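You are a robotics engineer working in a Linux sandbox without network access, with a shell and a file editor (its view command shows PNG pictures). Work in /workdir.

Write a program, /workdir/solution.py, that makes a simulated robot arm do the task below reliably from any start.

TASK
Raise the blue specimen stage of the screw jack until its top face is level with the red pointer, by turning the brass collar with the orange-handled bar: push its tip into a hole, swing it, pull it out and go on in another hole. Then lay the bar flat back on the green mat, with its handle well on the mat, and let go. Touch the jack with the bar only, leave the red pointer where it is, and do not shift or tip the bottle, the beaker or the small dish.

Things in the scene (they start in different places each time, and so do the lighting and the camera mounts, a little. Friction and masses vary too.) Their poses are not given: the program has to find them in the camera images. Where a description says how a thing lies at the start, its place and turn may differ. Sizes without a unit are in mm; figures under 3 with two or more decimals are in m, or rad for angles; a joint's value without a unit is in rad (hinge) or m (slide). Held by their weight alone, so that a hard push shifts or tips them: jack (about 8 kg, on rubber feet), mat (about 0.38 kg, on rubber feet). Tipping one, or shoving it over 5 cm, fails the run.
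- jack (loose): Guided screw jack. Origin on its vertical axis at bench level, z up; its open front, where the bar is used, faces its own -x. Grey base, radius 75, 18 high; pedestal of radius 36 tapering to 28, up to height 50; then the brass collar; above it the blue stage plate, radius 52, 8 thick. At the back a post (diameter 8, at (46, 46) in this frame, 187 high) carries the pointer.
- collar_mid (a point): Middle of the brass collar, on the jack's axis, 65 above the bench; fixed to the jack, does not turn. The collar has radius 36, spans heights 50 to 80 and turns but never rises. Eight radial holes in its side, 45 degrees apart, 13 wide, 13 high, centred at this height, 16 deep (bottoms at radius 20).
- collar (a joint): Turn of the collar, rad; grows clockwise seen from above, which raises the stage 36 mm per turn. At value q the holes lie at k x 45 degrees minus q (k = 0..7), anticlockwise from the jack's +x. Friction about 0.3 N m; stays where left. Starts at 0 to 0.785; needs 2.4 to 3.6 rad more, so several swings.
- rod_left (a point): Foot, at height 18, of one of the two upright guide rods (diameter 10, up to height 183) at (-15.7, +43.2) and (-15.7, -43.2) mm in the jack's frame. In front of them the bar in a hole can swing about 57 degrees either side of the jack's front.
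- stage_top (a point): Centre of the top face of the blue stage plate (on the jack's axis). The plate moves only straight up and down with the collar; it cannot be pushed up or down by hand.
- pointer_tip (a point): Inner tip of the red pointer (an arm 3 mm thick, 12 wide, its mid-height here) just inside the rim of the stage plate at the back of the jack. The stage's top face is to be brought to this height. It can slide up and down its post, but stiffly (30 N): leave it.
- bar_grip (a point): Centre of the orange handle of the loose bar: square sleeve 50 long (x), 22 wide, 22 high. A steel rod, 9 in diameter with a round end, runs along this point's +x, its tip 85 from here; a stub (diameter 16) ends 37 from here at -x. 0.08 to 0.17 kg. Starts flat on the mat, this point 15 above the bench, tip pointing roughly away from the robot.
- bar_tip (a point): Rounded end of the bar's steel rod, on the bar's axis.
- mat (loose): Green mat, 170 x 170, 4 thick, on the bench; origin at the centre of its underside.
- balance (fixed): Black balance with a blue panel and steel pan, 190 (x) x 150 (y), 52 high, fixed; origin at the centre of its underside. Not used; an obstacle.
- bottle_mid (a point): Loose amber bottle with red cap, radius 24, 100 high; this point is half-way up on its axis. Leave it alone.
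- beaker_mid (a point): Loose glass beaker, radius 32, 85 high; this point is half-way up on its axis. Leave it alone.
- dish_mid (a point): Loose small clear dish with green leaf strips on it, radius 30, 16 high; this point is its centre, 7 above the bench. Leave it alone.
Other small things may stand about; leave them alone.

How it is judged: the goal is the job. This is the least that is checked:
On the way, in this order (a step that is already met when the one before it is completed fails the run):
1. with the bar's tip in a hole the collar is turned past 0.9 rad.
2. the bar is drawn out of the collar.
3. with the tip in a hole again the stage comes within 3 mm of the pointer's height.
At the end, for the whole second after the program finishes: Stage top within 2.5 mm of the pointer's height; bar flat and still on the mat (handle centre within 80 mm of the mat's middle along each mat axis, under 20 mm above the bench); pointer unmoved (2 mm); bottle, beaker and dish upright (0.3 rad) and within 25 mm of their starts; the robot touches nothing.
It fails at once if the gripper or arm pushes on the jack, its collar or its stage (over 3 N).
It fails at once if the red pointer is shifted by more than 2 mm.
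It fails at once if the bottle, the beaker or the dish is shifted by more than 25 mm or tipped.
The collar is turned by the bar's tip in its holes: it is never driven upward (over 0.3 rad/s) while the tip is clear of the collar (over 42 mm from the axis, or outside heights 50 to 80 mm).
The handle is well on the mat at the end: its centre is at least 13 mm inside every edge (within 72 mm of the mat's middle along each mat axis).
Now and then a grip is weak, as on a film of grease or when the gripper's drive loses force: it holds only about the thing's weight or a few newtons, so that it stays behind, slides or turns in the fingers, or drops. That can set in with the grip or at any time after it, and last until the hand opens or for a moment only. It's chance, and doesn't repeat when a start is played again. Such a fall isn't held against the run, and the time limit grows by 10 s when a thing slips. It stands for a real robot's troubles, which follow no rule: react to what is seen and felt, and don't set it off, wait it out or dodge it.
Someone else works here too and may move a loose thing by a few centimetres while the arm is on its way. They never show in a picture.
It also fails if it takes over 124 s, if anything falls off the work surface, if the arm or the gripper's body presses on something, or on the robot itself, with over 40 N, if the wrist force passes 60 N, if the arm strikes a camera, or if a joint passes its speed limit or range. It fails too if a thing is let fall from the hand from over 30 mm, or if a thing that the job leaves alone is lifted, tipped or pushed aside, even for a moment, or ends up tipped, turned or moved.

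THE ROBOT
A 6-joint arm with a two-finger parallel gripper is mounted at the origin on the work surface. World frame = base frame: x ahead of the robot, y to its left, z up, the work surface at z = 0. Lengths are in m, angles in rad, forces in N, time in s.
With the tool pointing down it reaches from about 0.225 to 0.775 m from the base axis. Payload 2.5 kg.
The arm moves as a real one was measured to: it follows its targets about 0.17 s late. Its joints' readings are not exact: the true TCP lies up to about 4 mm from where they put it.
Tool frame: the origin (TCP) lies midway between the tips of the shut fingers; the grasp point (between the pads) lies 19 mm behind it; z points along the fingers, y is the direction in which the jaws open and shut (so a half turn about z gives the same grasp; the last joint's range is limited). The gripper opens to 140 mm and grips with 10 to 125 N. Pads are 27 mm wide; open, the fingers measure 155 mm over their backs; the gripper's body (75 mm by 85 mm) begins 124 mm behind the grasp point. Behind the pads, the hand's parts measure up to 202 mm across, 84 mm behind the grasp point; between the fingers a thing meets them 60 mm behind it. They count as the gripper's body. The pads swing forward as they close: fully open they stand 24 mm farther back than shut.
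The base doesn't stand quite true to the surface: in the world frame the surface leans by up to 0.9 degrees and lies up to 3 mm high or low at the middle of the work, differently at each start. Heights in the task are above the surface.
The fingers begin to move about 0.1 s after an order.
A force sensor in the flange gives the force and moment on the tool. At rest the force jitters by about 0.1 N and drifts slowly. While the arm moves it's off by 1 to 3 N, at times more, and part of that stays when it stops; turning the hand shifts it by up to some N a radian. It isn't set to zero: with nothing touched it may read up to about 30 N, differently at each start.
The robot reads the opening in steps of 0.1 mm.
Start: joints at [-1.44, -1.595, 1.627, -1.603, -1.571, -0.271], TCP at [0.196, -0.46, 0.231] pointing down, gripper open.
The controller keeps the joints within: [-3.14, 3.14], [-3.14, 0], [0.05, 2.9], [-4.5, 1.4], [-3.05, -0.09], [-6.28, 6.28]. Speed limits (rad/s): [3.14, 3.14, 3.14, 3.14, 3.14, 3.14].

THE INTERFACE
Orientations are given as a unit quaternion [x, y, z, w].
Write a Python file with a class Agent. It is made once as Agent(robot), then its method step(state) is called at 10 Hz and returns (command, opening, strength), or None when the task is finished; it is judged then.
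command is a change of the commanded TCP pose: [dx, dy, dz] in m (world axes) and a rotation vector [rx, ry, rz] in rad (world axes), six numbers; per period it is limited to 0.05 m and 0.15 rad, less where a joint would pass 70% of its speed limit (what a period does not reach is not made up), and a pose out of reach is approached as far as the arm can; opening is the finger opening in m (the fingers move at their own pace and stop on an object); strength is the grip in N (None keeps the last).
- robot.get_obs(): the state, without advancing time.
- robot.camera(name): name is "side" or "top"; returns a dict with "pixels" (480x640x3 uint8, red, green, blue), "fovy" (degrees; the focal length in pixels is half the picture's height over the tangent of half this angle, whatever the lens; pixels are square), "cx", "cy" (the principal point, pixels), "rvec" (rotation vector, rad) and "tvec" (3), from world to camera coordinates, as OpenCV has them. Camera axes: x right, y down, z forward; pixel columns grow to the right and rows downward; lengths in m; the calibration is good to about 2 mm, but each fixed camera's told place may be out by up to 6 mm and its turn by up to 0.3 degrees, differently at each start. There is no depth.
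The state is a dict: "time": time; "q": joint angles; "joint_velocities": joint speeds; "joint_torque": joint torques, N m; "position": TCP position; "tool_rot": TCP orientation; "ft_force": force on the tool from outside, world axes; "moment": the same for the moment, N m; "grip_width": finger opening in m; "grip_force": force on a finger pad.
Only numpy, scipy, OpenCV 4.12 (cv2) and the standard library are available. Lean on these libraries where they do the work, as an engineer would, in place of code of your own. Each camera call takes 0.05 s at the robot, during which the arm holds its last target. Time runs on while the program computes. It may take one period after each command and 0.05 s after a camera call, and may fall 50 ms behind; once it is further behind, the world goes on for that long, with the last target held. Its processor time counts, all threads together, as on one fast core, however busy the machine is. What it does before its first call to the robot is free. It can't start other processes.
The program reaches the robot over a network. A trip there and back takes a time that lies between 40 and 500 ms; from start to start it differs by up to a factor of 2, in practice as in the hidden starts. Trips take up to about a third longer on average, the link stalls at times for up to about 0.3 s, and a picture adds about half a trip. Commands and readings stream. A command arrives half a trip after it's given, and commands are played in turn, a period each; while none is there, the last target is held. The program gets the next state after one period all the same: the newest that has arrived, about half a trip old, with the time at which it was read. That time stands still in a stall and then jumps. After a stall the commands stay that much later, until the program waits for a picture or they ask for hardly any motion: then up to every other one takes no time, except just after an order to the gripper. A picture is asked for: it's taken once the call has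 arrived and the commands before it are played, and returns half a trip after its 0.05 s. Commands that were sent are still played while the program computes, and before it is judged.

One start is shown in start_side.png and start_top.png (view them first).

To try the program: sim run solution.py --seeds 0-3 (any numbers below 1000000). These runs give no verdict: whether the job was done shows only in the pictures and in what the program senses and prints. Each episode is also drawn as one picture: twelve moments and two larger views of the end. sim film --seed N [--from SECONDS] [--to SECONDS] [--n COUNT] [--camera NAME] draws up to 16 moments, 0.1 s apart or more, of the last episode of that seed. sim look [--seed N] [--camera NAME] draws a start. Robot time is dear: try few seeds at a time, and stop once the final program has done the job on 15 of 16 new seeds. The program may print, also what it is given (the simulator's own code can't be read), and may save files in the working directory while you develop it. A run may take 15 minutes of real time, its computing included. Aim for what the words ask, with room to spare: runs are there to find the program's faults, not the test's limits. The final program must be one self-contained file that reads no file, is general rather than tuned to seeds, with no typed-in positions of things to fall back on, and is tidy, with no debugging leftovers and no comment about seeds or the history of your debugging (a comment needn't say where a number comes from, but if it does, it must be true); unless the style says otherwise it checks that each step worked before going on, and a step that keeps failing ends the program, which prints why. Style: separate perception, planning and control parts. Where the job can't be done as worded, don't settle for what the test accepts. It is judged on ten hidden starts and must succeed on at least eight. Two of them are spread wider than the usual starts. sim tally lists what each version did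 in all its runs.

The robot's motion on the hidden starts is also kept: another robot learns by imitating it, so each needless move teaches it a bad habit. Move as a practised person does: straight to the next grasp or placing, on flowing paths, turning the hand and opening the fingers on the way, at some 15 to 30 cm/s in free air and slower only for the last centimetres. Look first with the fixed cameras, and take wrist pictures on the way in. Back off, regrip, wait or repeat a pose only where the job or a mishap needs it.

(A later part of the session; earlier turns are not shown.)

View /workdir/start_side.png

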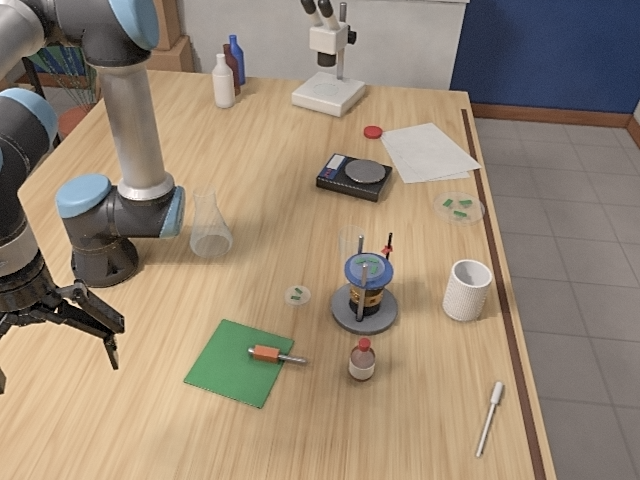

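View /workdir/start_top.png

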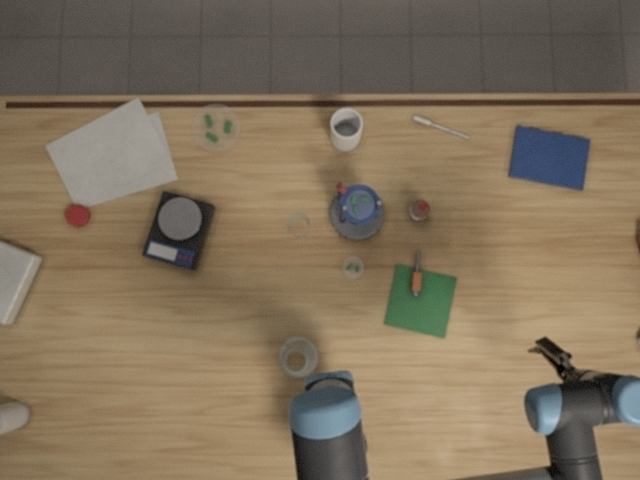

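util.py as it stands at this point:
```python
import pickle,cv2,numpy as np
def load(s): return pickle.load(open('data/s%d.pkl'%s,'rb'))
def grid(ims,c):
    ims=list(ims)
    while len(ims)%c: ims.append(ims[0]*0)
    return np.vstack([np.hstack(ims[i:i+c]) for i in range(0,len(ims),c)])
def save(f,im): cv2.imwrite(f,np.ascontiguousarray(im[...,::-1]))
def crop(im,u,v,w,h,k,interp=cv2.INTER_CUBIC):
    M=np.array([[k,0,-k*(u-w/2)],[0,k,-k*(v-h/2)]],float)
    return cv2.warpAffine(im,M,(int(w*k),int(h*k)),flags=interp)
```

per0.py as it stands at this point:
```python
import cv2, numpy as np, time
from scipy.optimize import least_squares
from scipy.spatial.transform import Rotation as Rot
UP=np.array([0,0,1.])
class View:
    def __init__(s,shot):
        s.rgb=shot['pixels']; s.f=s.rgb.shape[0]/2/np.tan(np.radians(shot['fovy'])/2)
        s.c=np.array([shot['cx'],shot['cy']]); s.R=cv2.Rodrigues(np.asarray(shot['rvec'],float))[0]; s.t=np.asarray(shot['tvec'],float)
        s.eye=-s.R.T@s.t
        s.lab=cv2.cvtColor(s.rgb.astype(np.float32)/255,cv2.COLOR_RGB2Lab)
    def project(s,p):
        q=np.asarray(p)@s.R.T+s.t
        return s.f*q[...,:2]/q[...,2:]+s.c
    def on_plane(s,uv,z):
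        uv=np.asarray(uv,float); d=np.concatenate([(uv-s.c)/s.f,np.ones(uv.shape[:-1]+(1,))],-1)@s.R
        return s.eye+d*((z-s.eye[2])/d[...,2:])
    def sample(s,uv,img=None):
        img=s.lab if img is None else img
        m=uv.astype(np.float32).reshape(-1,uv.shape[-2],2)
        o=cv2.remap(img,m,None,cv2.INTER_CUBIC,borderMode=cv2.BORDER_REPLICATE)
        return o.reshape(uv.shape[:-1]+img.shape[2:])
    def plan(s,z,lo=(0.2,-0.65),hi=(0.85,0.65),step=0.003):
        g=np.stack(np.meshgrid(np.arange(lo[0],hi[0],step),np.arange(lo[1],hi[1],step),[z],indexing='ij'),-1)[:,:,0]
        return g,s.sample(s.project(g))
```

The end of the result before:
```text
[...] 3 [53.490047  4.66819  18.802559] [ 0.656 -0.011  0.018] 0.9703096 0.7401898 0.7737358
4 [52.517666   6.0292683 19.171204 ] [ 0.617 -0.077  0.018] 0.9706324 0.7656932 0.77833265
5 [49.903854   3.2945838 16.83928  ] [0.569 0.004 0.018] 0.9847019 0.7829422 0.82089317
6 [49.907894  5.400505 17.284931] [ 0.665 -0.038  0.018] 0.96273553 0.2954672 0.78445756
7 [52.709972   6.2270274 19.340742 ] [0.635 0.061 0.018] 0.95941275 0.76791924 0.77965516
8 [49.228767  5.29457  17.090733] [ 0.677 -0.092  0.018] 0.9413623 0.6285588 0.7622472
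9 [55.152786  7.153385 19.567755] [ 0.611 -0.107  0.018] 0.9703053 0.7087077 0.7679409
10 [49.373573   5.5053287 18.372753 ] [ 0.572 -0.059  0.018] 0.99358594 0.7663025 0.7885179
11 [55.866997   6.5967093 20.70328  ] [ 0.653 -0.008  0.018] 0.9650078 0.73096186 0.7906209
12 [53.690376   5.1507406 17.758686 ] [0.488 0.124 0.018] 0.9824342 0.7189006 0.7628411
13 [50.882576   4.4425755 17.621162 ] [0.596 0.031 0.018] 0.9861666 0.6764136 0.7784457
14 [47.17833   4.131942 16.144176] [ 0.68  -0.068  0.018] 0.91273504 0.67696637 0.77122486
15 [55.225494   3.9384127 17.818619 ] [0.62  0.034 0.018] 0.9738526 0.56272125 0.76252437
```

```bash
cd /workdir; cat >> per0.py <<'E'

def disc(r,step=.003,n=36):
    y,x=np.mgrid[-n:n+1,-n:n+1]; return (np.hypot(x,y)*step<r).astype(np.float32)
def spot(m,r,r0,r1):
    k=disc(r); ring=disc(r1)-disc(r0)
    return cv2.filter2D(m.astype(np.float32),-1,k/k.sum()-ring/ring.sum())
def coarse_jack(top):
    g,lab=top.plan(.018); wood=np.median(lab[...,2])
    sc=spot(np.clip((wood*.8-lab[...,2])/(wood*.5),0,1),.072,.082,.1)
    sc+=spot(np.clip(-top.plan(.13)[1][...,2]/10,0,1),.05,.06,.085)
    return g[np.unravel_index(sc.argmax(),sc.shape)][:2]
RODS=[(-.0157,.0432),(-.0157,-.0432)]
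def rz(a): c,s=np.cos(a),np.sin(a); return np.array([[c,-s,0],[s,c,0],[0,0,1.]])
def hidden(p,eye,cyls):
    d=eye-p; d/=np.linalg.norm(d,axis=1,keepdims=True); out=np.zeros(len(p),bool)
    dd=(d[:,:2]**2).sum(1)
    for x,y,r,z0,z1 in cyls:
        o=p[:,:2]-(x,y)
        lo=np.maximum((z0-p[:,2])/d[:,2],0); hi=(z1-p[:,2])/d[:,2]
        t=np.clip(-(o*d[:,:2]).sum(1)/dd,lo,np.maximum(lo,hi))
        out|=(hi>lo)&(np.linalg.norm(o+t[:,None]*d[:,:2],axis=1)<r)
    return out
def jack_edges(eye,h,side):
    """points, tangents, tags in jack frame"""
    parts={'base':(0,0,.075,0,.018),'ped':(0,0,.030,.018,.05),'collar':(0,0,.036,.05,.08),'stage':(0,0,.052,h-.008,h),
      'rodl':(*RODS[0],.005,.018,.183),'rodr':(*RODS[1],.005,.018,.183),'post':(.046,.046,.004,.018,.187),'dish':(0,0,.036,h,h+.01)}
    P=[];T=[];G=[]
    az=np.arctan2(eye[1],eye[0])
    def add(p,t,tag,own):
        cy=[(x,y,r+.003,z0,z1+.002) for k,(x,y,r,z0,z1) in parts.items() if k not in own]
        ok=~hidden(p,eye,cy); P.append(p[ok]);T.append(t[ok]);G.extend([tag]*ok.sum())
    def arc(r,z,a0,a1,tag,own):
        a=az+np.arange(a0,a1,.004/r); c,s=np.cos(a),np.sin(a)
        add(np.c_[r*c,r*s,z+0*a],np.c_[-s,c,0*a],tag,own)
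    def lines(k,z0,z1,own):
        x,y,r,_,_=parts[k]; e=eye[:2]-(x,y); n=np.array([-e[1],e[0]])/np.hypot(*e); z=np.arange(z0,z1,.004)
        for sg in(-1,1): add(np.c_[x+sg*r*n[0]+0*z,y+sg*r*n[1]+0*z,z],np.tile(UP,(len(z),1)),k+'%+d'%sg,own)
    pi=np.pi
    arc(.075,.018,pi/2,1.5*pi,'base_back',['base'])
    arc(.052,h,pi/2,1.5*pi,'stage_back',['stage'])
    if side:
        arc(.075,.018,-1.2,1.2,'base_front',['base'])
        arc(.075,.0,-pi/2,pi/2,'base_low',['base'])
        arc(.052,h,-1.1,1.1,'stage_front',['stage'])
        arc(.052,h-.008,-pi/2,pi/2,'stage_low',['stage'])
        arc(.036,.05,-1.2,1.2,'collar_low',['collar','ped'])
        arc(.036,.018,-1.4,1.4,'ped_low',['base','ped'])
        lines('collar',.052,.08,['collar','ped'])
        for k in('rodl','rodr','post'): lines(k,.032,.178,[k])
    else:
        arc(.075,.009,-pi/2,pi/2,'base_low',['base'])
        arc(.052,h-.004,-pi/2,pi/2,'stage_low',['stage'])
    return np.vstack(P),np.vstack(T),np.array(G)
def normals(v,p,t):
    uv=v.project(p); d=v.project(p+1e-4*t)-uv; d/=np.linalg.norm(d,axis=-1,keepdims=True)
    return uv,d,np.stack([-d[...,1],d[...,0]],-1)
def contrast(v,uv,n,h=.6):
    return np.linalg.norm(v.sample(uv+h*n)-v.sample(uv-h*n),axis=-1)
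def snap(v,uv,d,n,reach):
    o=np.arange(-reach-.5,reach+.51,.25)
    prof=sum(v.sample(uv[:,None]+o[:,None]*n[:,None]+k*d[:,None]) for k in(-1,0,1))/3
    g=np.linalg.norm(prof[:,4:]-prof[:,:-4],axis=-1); o=o[2:-2]
    pk=(g[:,1:-1]>=g[:,:-2])&(g[:,1:-1]>g[:,2:])
    sc=pk*np.sqrt(g[:,1:-1])*np.exp(-.5*(o[1:-1]/(reach*.6))**2); i=sc.argmax(1)+1; r=np.arange(len(i))
    a,b,c=g[r,i-1],g[r,i],g[r,i+1]
    off=o[i]+.125*(a-c)/np.minimum(a-2*b+c,-1e-6)
    return np.where(sc.max(1)>0,off,0),np.clip(b/8,0,1)*(sc.max(1)>0)
def fit_side(v,xy,z0=0):
    # coarse
    best=[]
    p,t,g=jack_edges(v.eye-(*xy,0),.13,True); m=np.char.startswith(g,'base')|(g=='ped_low')|(g=='collar_low')
    uv,d,n=normals(v,p[m]+(*xy,0),t[m]); sh=np.stack(np.meshgrid(np.arange(-12,13.),np.arange(-12,13.)),-1).reshape(-1,2)
    sc=np.sqrt(contrast(v,uv+sh[:,None],n,.8)).mean(1); shift=sh[sc.argmax()]
    o=v.on_plane(v.project((*xy,0.))+shift,0.)
    m=np.char.startswith(g,'stage'); hs=np.arange(-.03,.03,.001)
    uv,d,n=normals(v,p[m]+o+hs[:,None,None]*UP,t[m]); h=.13+hs[np.sqrt(contrast(v,uv,n)).mean(1).argmax()]
    ys=np.arange(-.9,.9,.02); S=[]
    for y in ys:
        p,t,g=jack_edges((v.eye-o)@rz(y),h,True); m=np.char.startswith(g,'rod')|np.char.startswith(g,'post')
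        uv,d,n=normals(v,p[m]@rz(y).T+o,t[m]); S.append(np.sqrt(contrast(v,uv,n)).mean())
    yaw=ys[np.argmax(S)]
    ray=o-v.eye; ray/=np.linalg.norm(ray)
    x=np.r_[o,yaw,h,0,0]
    for reach in(2.5,1.5,1.2,1.2):
        p,t,g=jack_edges((v.eye-x[:3])@rz(x[3]),x[4],True); st=np.char.startswith(g,'stage'); h0=x[4]
        def place(x): return (p+(st*(x[4]-h0))[:,None]*UP)@(Rot.from_rotvec([x[5],x[6],0]).as_matrix()@rz(x[3])).T+x[:3]
        uv,d,n=normals(v,place(x),t@rz(x[3]).T); off,w=snap(v,uv,d,n,reach); tg=uv+off[:,None]*n
        f=lambda x:np.r_[w*((v.project(place(x))-tg)*n).sum(1)/.3,(x[:3]-o)@ray/.003,x[5:]/.003]
        x=least_squares(f,x,loss='soft_l1',x_scale=.001).x
    res=((v.project(place(x))-tg)*n).sum(1)
    return x,g,res,w,v.project(place(x))
E
cat > t2.py <<'E'
from util import *; from per0 import *
np.set_printoptions(precision=4,suppress=True,linewidth=200)
ims=[];R={};X={}
for s in range(16):
    D=load(s);top=View(D['top'][0]);v=View(D['side'][0]);t=time.time()
    xy=coarse_jack(top);x,g,res,w,uv=fit_side(v,xy);print(s,xy,x,round(time.time()-t,2));X[s]=x
    for k in set(g):
        m=(g==k)&(w>.3)
        if m.sum()>3:R.setdefault(k,[]).append(np.median(res[m]))
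    c=v.project(x[:3]+UP*.085);im=crop(v.rgb,*c,90,115,7)
    for q in uv: cv2.circle(im,tuple(np.round((q-c+(45,57.5))*7).astype(int).tolist()),2,(0,255,0),-1)
    ims.append(im)
for k in sorted(R):print(k,len(R[k]),np.round(np.mean(R[k]),2),np.round(np.std(R[k]),2))
save('z.png',grid(ims[:6],3));pickle.dump(X,open('X.pkl','wb'))
E
python3 t2.py
```

View /workdir/z.png

```text
0 [ 0.65 -0.08] [ 0.6435 -0.0676 -0.0139 -0.2913  0.1314  0.0093  0.0042] 0.51
1 [0.53  0.106] [ 0.5354  0.1108 -0.0217 -0.2771  0.131  -0.0021  0.0122] 0.64
2 [0.596 0.061] [ 0.5959  0.0737 -0.0086 -0.2354  0.1286  0.0003 -0.0064] 0.45
3 [ 0.656 -0.011] [ 0.6618  0.0099 -0.0209  0.0565  0.1274 -0.0095 -0.0161] 0.47
4 [ 0.617 -0.077] [ 0.618  -0.0703 -0.0084 -0.2908  0.1297  0.0057  0.0037] 0.51
5 [0.569 0.004] [ 0.5702  0.0209 -0.0138 -0.1331  0.1271  0.0061 -0.003 ] 0.54
6 [ 0.665 -0.038] [ 0.6692 -0.0221 -0.0099 -0.0582  0.1306 -0.0007 -0.0028] 0.43
7 [0.635 0.061] [ 0.6333  0.0772 -0.0075 -0.1585  0.128   0.0043 -0.0099] 0.36
8 [ 0.677 -0.092] [ 0.6794 -0.0855 -0.0151  0.2346  0.1291 -0.0106  0.0079] 0.45
9 [ 0.611 -0.107] [ 0.6013 -0.0924 -0.0199  0.1808  0.1318 -0.0003  0.009 ] 0.46
10 [ 0.572 -0.059] [ 0.5691 -0.0415 -0.0075 -0.2081  0.129   0.0048  0.0145] 0.79
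11 [ 0.653 -0.008] [ 0.6648  0.0027 -0.0112 -0.2835  0.1283 -0.0041 -0.0041] 0.75
12 [0.488 0.124] [ 0.4828  0.1259 -0.0034 -0.2351  0.1275 -0.0086 -0.0113] 0.52
13 [0.596 0.031] [ 0.587   0.0365 -0.0049 -0.1345  0.126  -0.0001  0.0119] 0.54
14 [ 0.68  -0.068] [ 0.6849 -0.0646 -0.0161  0.2212  0.1311 -0.0039 -0.0103] 0.58
15 [0.62  0.034] [ 0.6233  0.0398 -0.0123 -0.2717  0.1281  0.0049  0.002 ] 0.52
base_back 16 0.23 0.11
base_front 16 -0.38 0.27
base_low 16 0.03 0.09
collar+1 16 0.04 0.24
collar-1 12 -0.18 0.29
collar_low 16 0.3 0.17
ped_low 16 0.49 0.1
post+1 16 0.24 0.18
post-1 16 -0.44 0.56
rodl+1 16 0.19 0.24
rodl-1 14 -0.28 0.27
rodr+1 16 -0.02 0.18
rodr-1 16 0.14 0.14
stage_back 16 -0.05 0.09
stage_front 16 -0.19 0.1
stage_low 16 0.16 0.12
```

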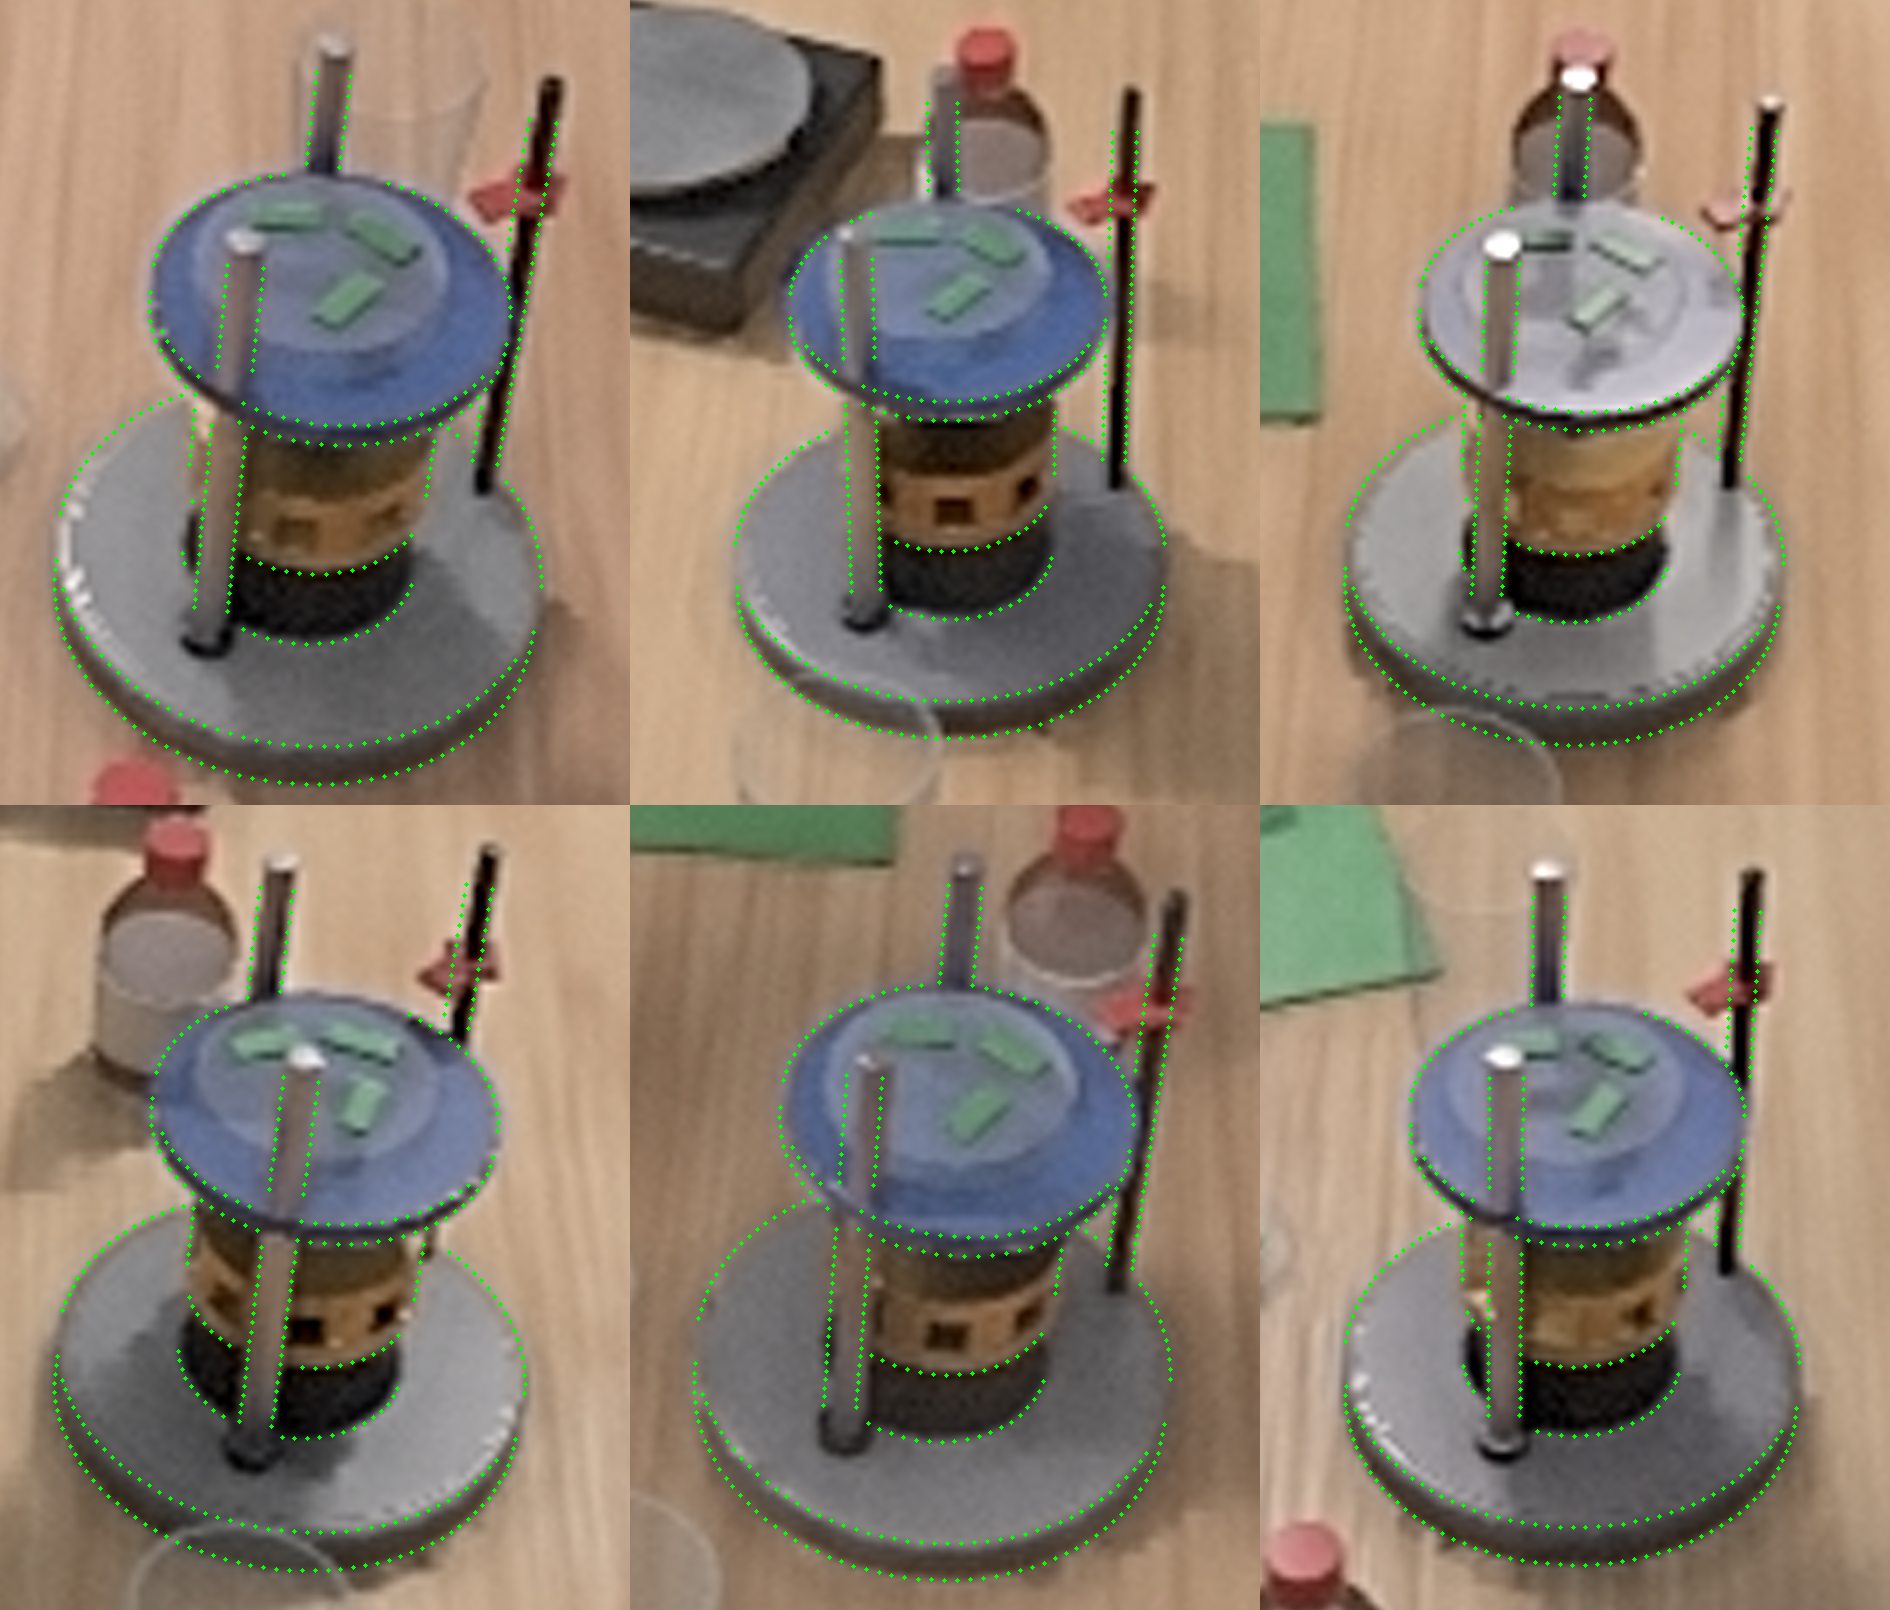

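```bash
cd /workdir; python3 - <<'E'
s=open('per0.py').read()
s=s.replace("    def project(s,p):","        s.lin=(s.rgb.astype(np.float32)/255)**2.2\n    def project(s,p):")
s=s.replace("prof=sum(v.sample(uv[:,None]+o[:,None]*n[:,None]+k*d[:,None]) for k in(-1,0,1))/3","prof=sum(v.sample(uv[:,None]+o[:,None]*n[:,None]+k*d[:,None],v.lin) for k in(-1,0,1))/3\n    prof=prof*25/np.sqrt(np.maximum(prof.mean((1,2),keepdims=True),.01))")
s=s.replace("(x[:3]-o)@ray/.003","(x[:3]-o)@ray/.0003")
open('per0.py','w').write(s)
E
python3 t2.py
cat > t3.py <<'E'
from util import *; from per0 import *
X=pickle.load(open('X.pkl','rb'));ims=[];im2=[]
for s in range(16):
    v=View(load(s)['side'][0]);x=X[s];R=Rot.from_rotvec([x[5],x[6],0]).as_matrix()@rz(x[3])
    a,z=np.meshgrid(np.radians(np.arange(190,360,.4)),np.arange(.09,.04,-.00025))
    im=v.sample(v.project(np.stack([.036*np.cos(a),.036*np.sin(a),z],-1)@R.T+x[:3]),v.rgb)
    im[[40,74,126,160],::8]=255
    cv2.putText(im,'%d h=%.1f'%(s,x[4]*1e3),(0,20),0,.6,(255,255,255));ims.append(im)
    c=v.project(R@(.046,.046,.15)+x[:3]);im=crop(v.rgb,*c,30,40,12,cv2.INTER_LINEAR)
    for z in(.14,.15,.16,.187):
      for r in(.05,.065):
        q=v.project(R@(r*.7071,r*.7071,z)+x[:3]);cv2.circle(im,tuple(np.round((q-c+(15,20))*12).astype(int).tolist()),2,(0,255,0),-1)
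    im2.append(im)
save('z.png',grid(ims,4));save('z2.png',grid(im2,6))
E
python3 t3.py
```

View /workdir/z.png

View /workdir/z2.png

```text
0 [ 0.65 -0.08] [ 0.6426 -0.0777 -0.0019 -0.2914  0.1279 -0.0014  0.0074] 0.83
1 [0.53  0.106] [ 0.5363  0.0921 -0.0036 -0.277   0.1262 -0.0247  0.0157] 0.7
2 [0.596 0.061] [ 0.5959  0.065   0.0004 -0.2435  0.126  -0.0078 -0.0047] 0.72
3 [ 0.656 -0.011] [ 0.6603 -0.0018 -0.0086  0.049   0.1238 -0.0286 -0.0121] 0.69
4 [ 0.617 -0.077] [ 0.6173 -0.0771 -0.0001 -0.2897  0.128   0.0009  0.0096] 0.59
5 [0.569 0.004] [ 0.5697  0.008   0.0001 -0.1333  0.1238 -0.0045  0.0011] 0.61
6 [ 0.665 -0.038] [ 0.6681 -0.0296 -0.0013 -0.068   0.129  -0.0066  0.0069] 0.67
7 [0.635 0.061] [ 0.6329  0.0705 -0.0011 -0.1618  0.1265 -0.0011 -0.0074] 0.75
8 [ 0.677 -0.092] [ 0.6778 -0.0963 -0.0011  0.2359  0.1256 -0.0187  0.0123] 0.66
9 [ 0.611 -0.107] [ 0.601  -0.1049 -0.0028  0.197   0.1271 -0.0098  0.0063] 0.66
10 [ 0.572 -0.059] [ 0.5694 -0.0476 -0.0002 -0.2118  0.1271 -0.0012  0.0159] 0.83
11 [ 0.653 -0.008] [ 0.6637 -0.0071 -0.0003 -0.2806  0.125  -0.0193 -0.0012] 0.77
12 [0.488 0.124] [ 0.4828  0.1232 -0.0006 -0.2371  0.1273 -0.0066 -0.0082] 0.58
13 [0.596 0.031] [ 0.5868  0.0311  0.0005 -0.1455  0.1245 -0.0096  0.0152] 0.6
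14 [ 0.68  -0.068] [ 0.683  -0.0761 -0.0021  0.2204  0.1272 -0.0174 -0.0073] 0.67
15 [0.62  0.034] [ 0.6222  0.0283 -0.0001 -0.266   0.1256 -0.0016  0.0081] 0.69
base_back 16 0.36 0.21
base_front 16 -0.23 0.32
base_low 16 0.07 0.1
collar+1 15 0.09 0.32
collar-1 13 -0.29 0.3
collar_low 16 0.15 0.15
ped_low 16 0.2 0.1
post+1 16 0.17 0.23
post-1 16 -0.08 0.49
rodl+1 16 0.18 0.28
rodl-1 14 -0.11 0.16
rodr+1 15 0.04 0.07
rodr-1 16 -0.02 0.14
stage_back 16 0.05 0.08
stage_front 16 -0.07 0.08
stage_low 16 0.18 0.11
```

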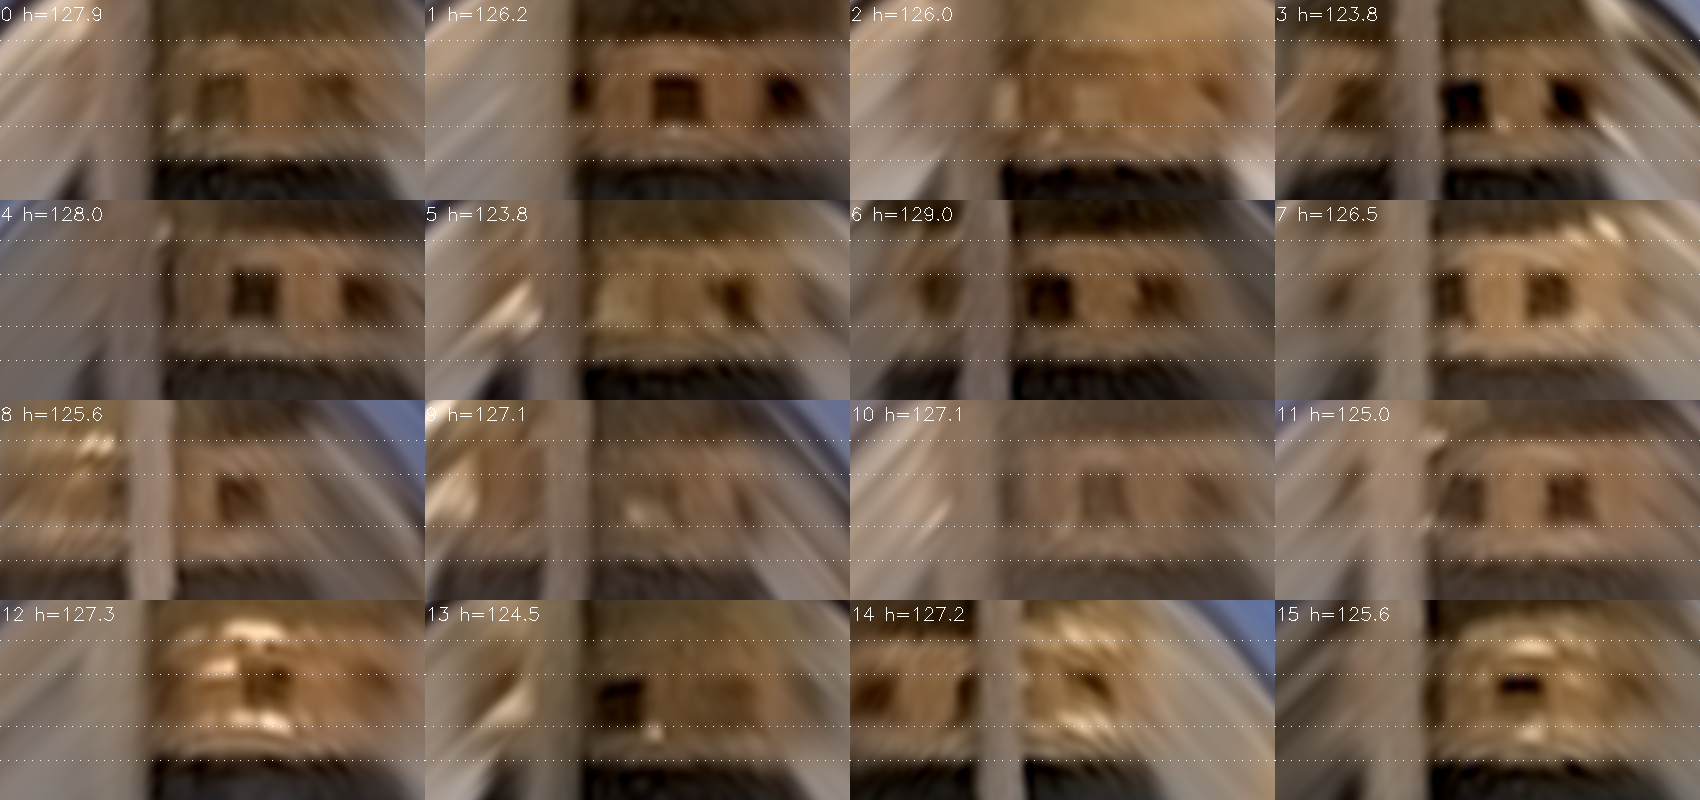

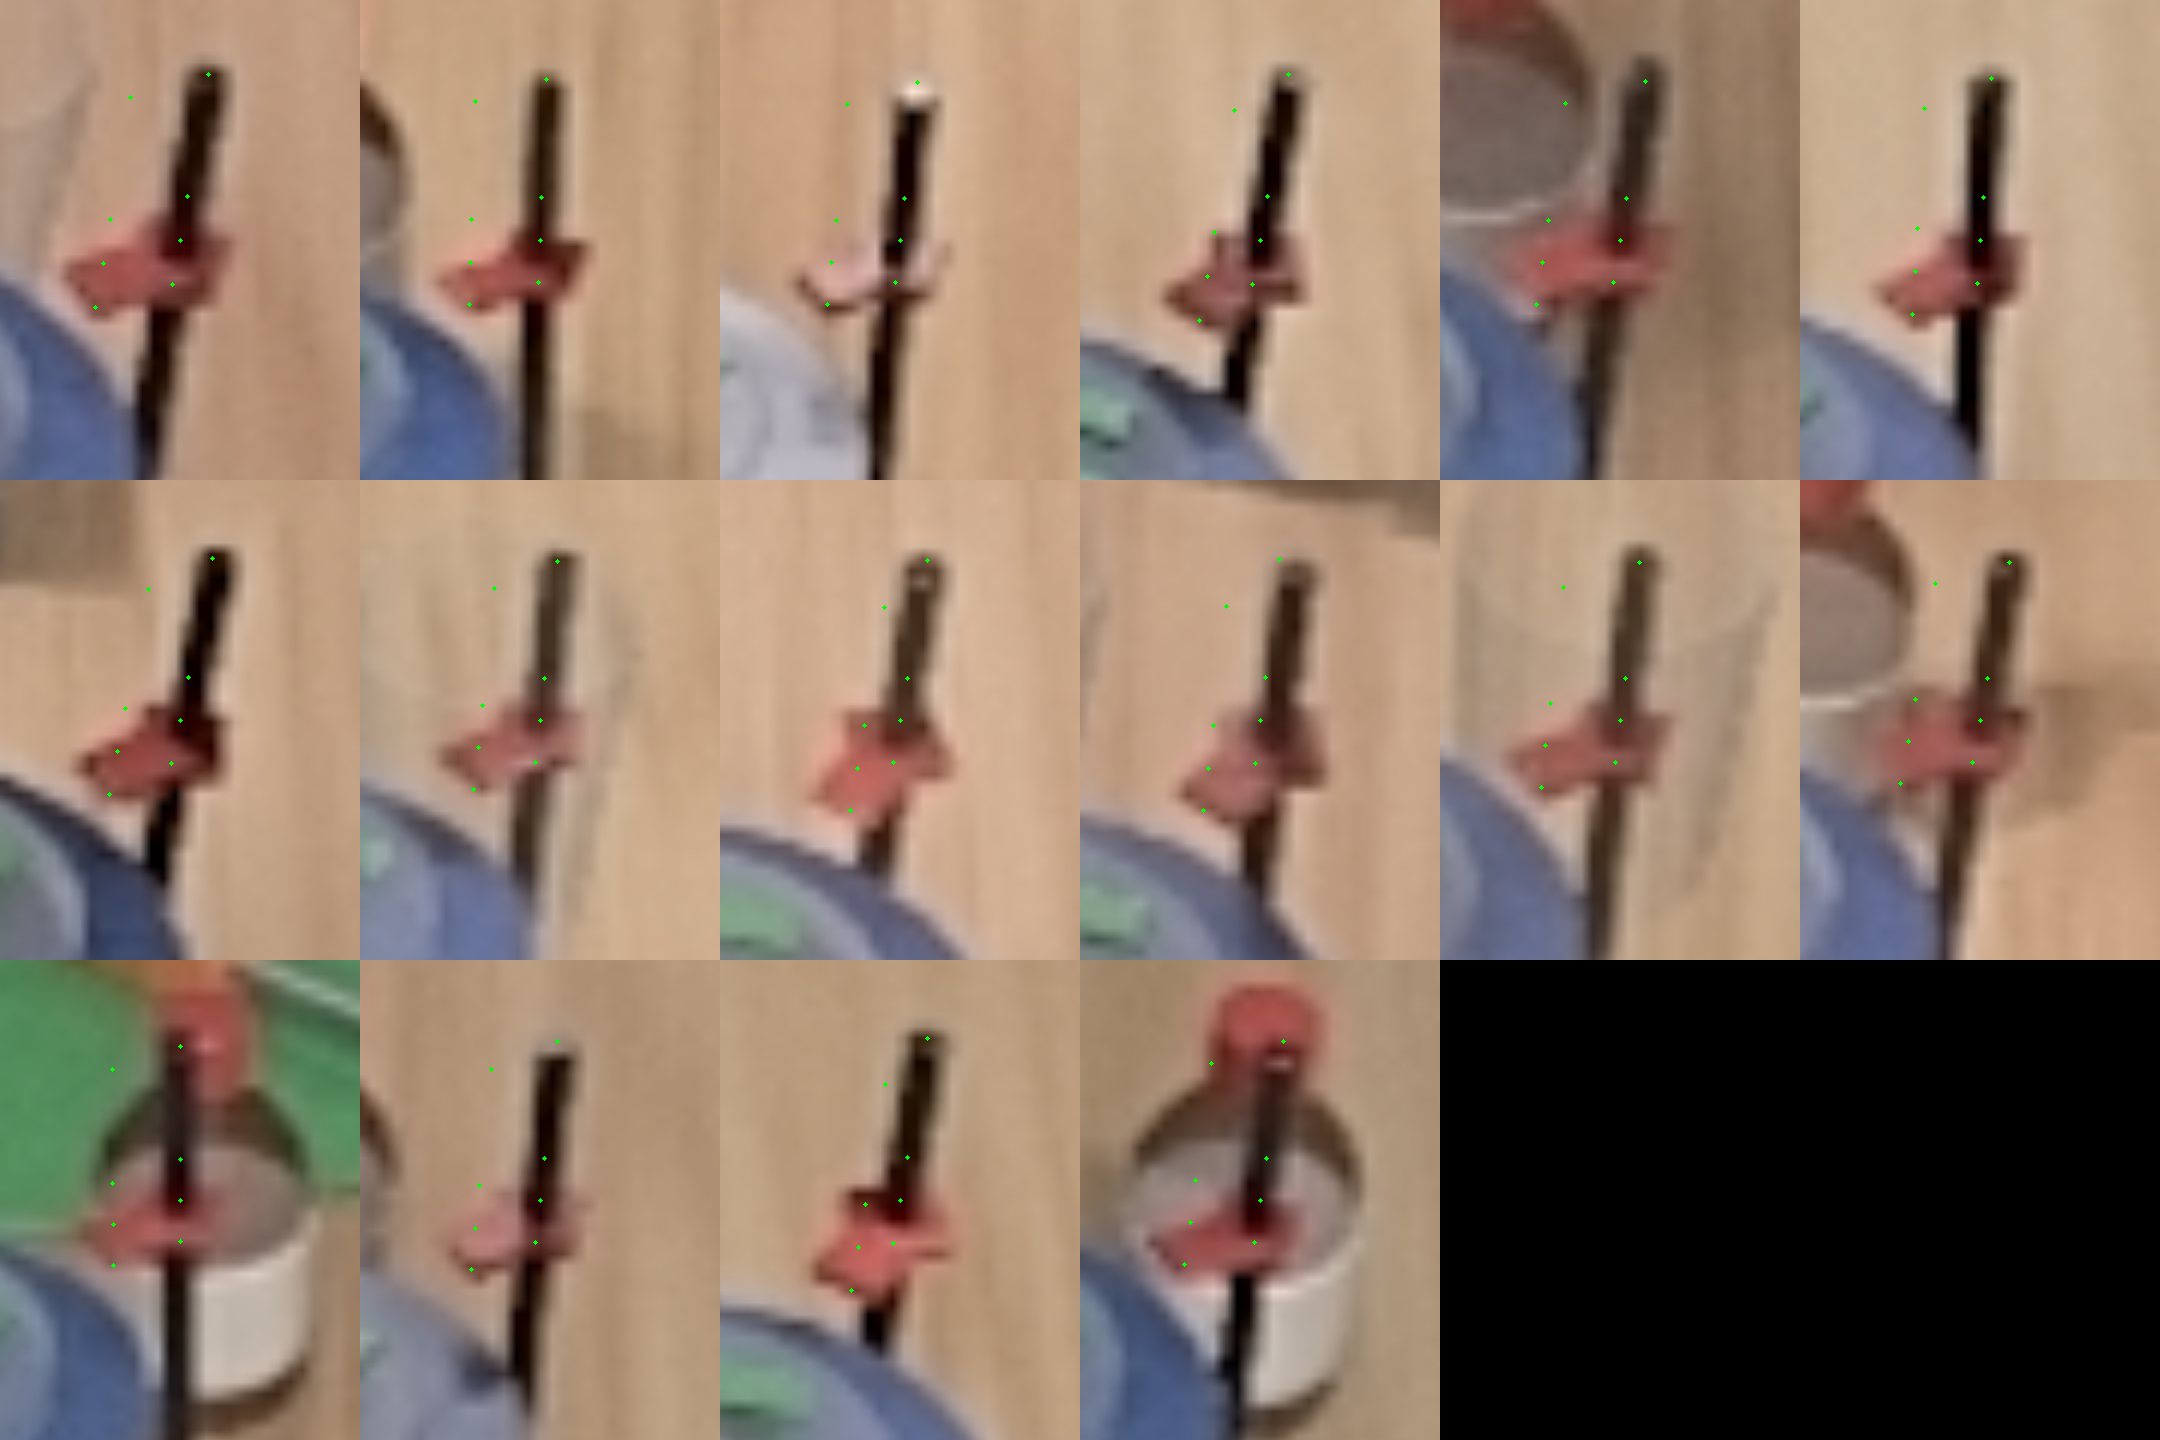

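```bash
cd /workdir; cat >> per0.py <<'E'
def coarse_bar(top,z=.02):
    g,lab=top.plan(z,step=.003); L,a,b=lab.transpose(2,0,1)
    m=np.clip((a-np.median(a)-4)/8,0,1)*np.clip((b-.7*a)/5,0,1)
    sc=spot(m,.014,.03,.045); i=np.unravel_index(sc.argmax(),sc.shape)
    w=m*(np.linalg.norm(g-g[i],axis=-1)<.04); c=(g*w[...,None]).sum((0,1))/w.sum(); d=(g-c)[...,:2].reshape(-1,2)
    e,V=np.linalg.eigh((d*w.reshape(-1,1)).T@d); ax=V[:,1]*np.sign(V[0,1])
    return c,np.arctan2(ax[1],ax[0]),sc[i],lab[i]
E
cat > t4.py <<'E'
from util import *; from per0 import *
a=[];b=[]
for s in range(16):
    D=load(s);top=View(D['top'][0]);v=View(D['side'][0])
    r=coarse_bar(top);print(s,r);c=r[0]+rz(r[1])@(.02,0,0)
    a.append(crop(v.rgb,*v.project(c),90,50,5));b.append(crop(top.rgb,*top.project(c),56,60,4.02)[:240,:225])
save('z.png',np.vstack([grid(a,4),grid(b,8)]))
E
python3 t4.py
```

View /workdir/z.png

```text
0 (array([0.52737594, 0.27137875, 0.02      ]), np.float64(0.2142976178816461), np.float32(0.5776759), array([59.09938 , 20.254272, 29.55974 ], dtype=float32))
1 (array([ 0.5175128, -0.2502499,  0.02     ]), np.float64(0.5518096652491737), np.float32(0.7005697), array([46.28123 , 18.781513, 24.420662], dtype=float32))
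2 (array([0.39667672, 0.20660421, 0.02      ]), np.float64(-0.33473700712867727), np.float32(0.57711244), array([47.29882 , 17.97642 , 24.539822], dtype=float32))
3 (array([ 0.38509069, -0.31426581,  0.02      ]), np.float64(-0.3183036331579497), np.float32(0.67124265), array([44.68357 , 19.05289 , 25.677326], dtype=float32))
4 (array([0.47087312, 0.26507774, 0.02      ]), np.float64(0.015464074819993628), np.float32(0.6788916), array([51.97259 , 23.012548, 28.204634], dtype=float32))
5 (array([0.38844389, 0.27513955, 0.02      ]), np.float64(0.5403345968597988), np.float32(0.75522244), array([49.73377 , 21.388718, 25.125813], dtype=float32))
6 (array([ 0.65066512, -0.21218769,  0.02      ]), np.float64(-0.45235944363082464), np.float32(0.23040064), array([34.953186, 25.600067, 16.261318], dtype=float32))
7 (array([ 0.41876771, -0.33254403,  0.02      ]), np.float64(0.3024557666771103), np.float32(0.50706446), array([48.720467, 18.558256, 26.447834], dtype=float32))
8 (array([ 0.52542873, -0.35768037,  0.02      ]), np.float64(0.5234928668960555), np.float32(0.53767), array([50.006042, 18.080877, 26.987638], dtype=float32))
9 (array([ 0.42677484, -0.44360214,  0.02      ]), np.float64(-0.16930828478214568), np.float32(0.62919295), array([52.275898, 19.997068, 26.048647], dtype=float32))
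10 (array([ 0.44757672, -0.406465  ,  0.02      ]), np.float64(0.01784459121821365), np.float32(0.40056932), array([33.72762 , 15.323502, 18.657694], dtype=float32))
11 (array([0.48611252, 0.17715908, 0.02      ]), np.float64(-0.07061172755472794), np.float32(0.5652814), array([41.640404, 19.688911, 23.434525], dtype=float32))
12 (array([0.53757642, 0.43946966, 0.02      ]), np.float64(-0.6452527813373391), np.float32(0.6284332), array([52.071495, 17.556808, 24.868214], dtype=float32))
13 (array([0.49940675, 0.37738507, 0.02      ]), np.float64(0.6151272253806627), np.float32(0.4699892), array([55.104527, 15.848389, 22.70039 ], dtype=float32))
14 (array([ 0.51172574, -0.2685856 ,  0.02      ]), np.float64(1.1256854960864329), np.float32(0.6212335), array([48.018272, 18.600027, 22.935635], dtype=float32))
15 (array([ 0.4908137 , -0.44159042,  0.02      ]), np.float64(0.576176300933056), np.float32(0.72640705), array([60.155098, 17.976852, 21.858809], dtype=float32))
```

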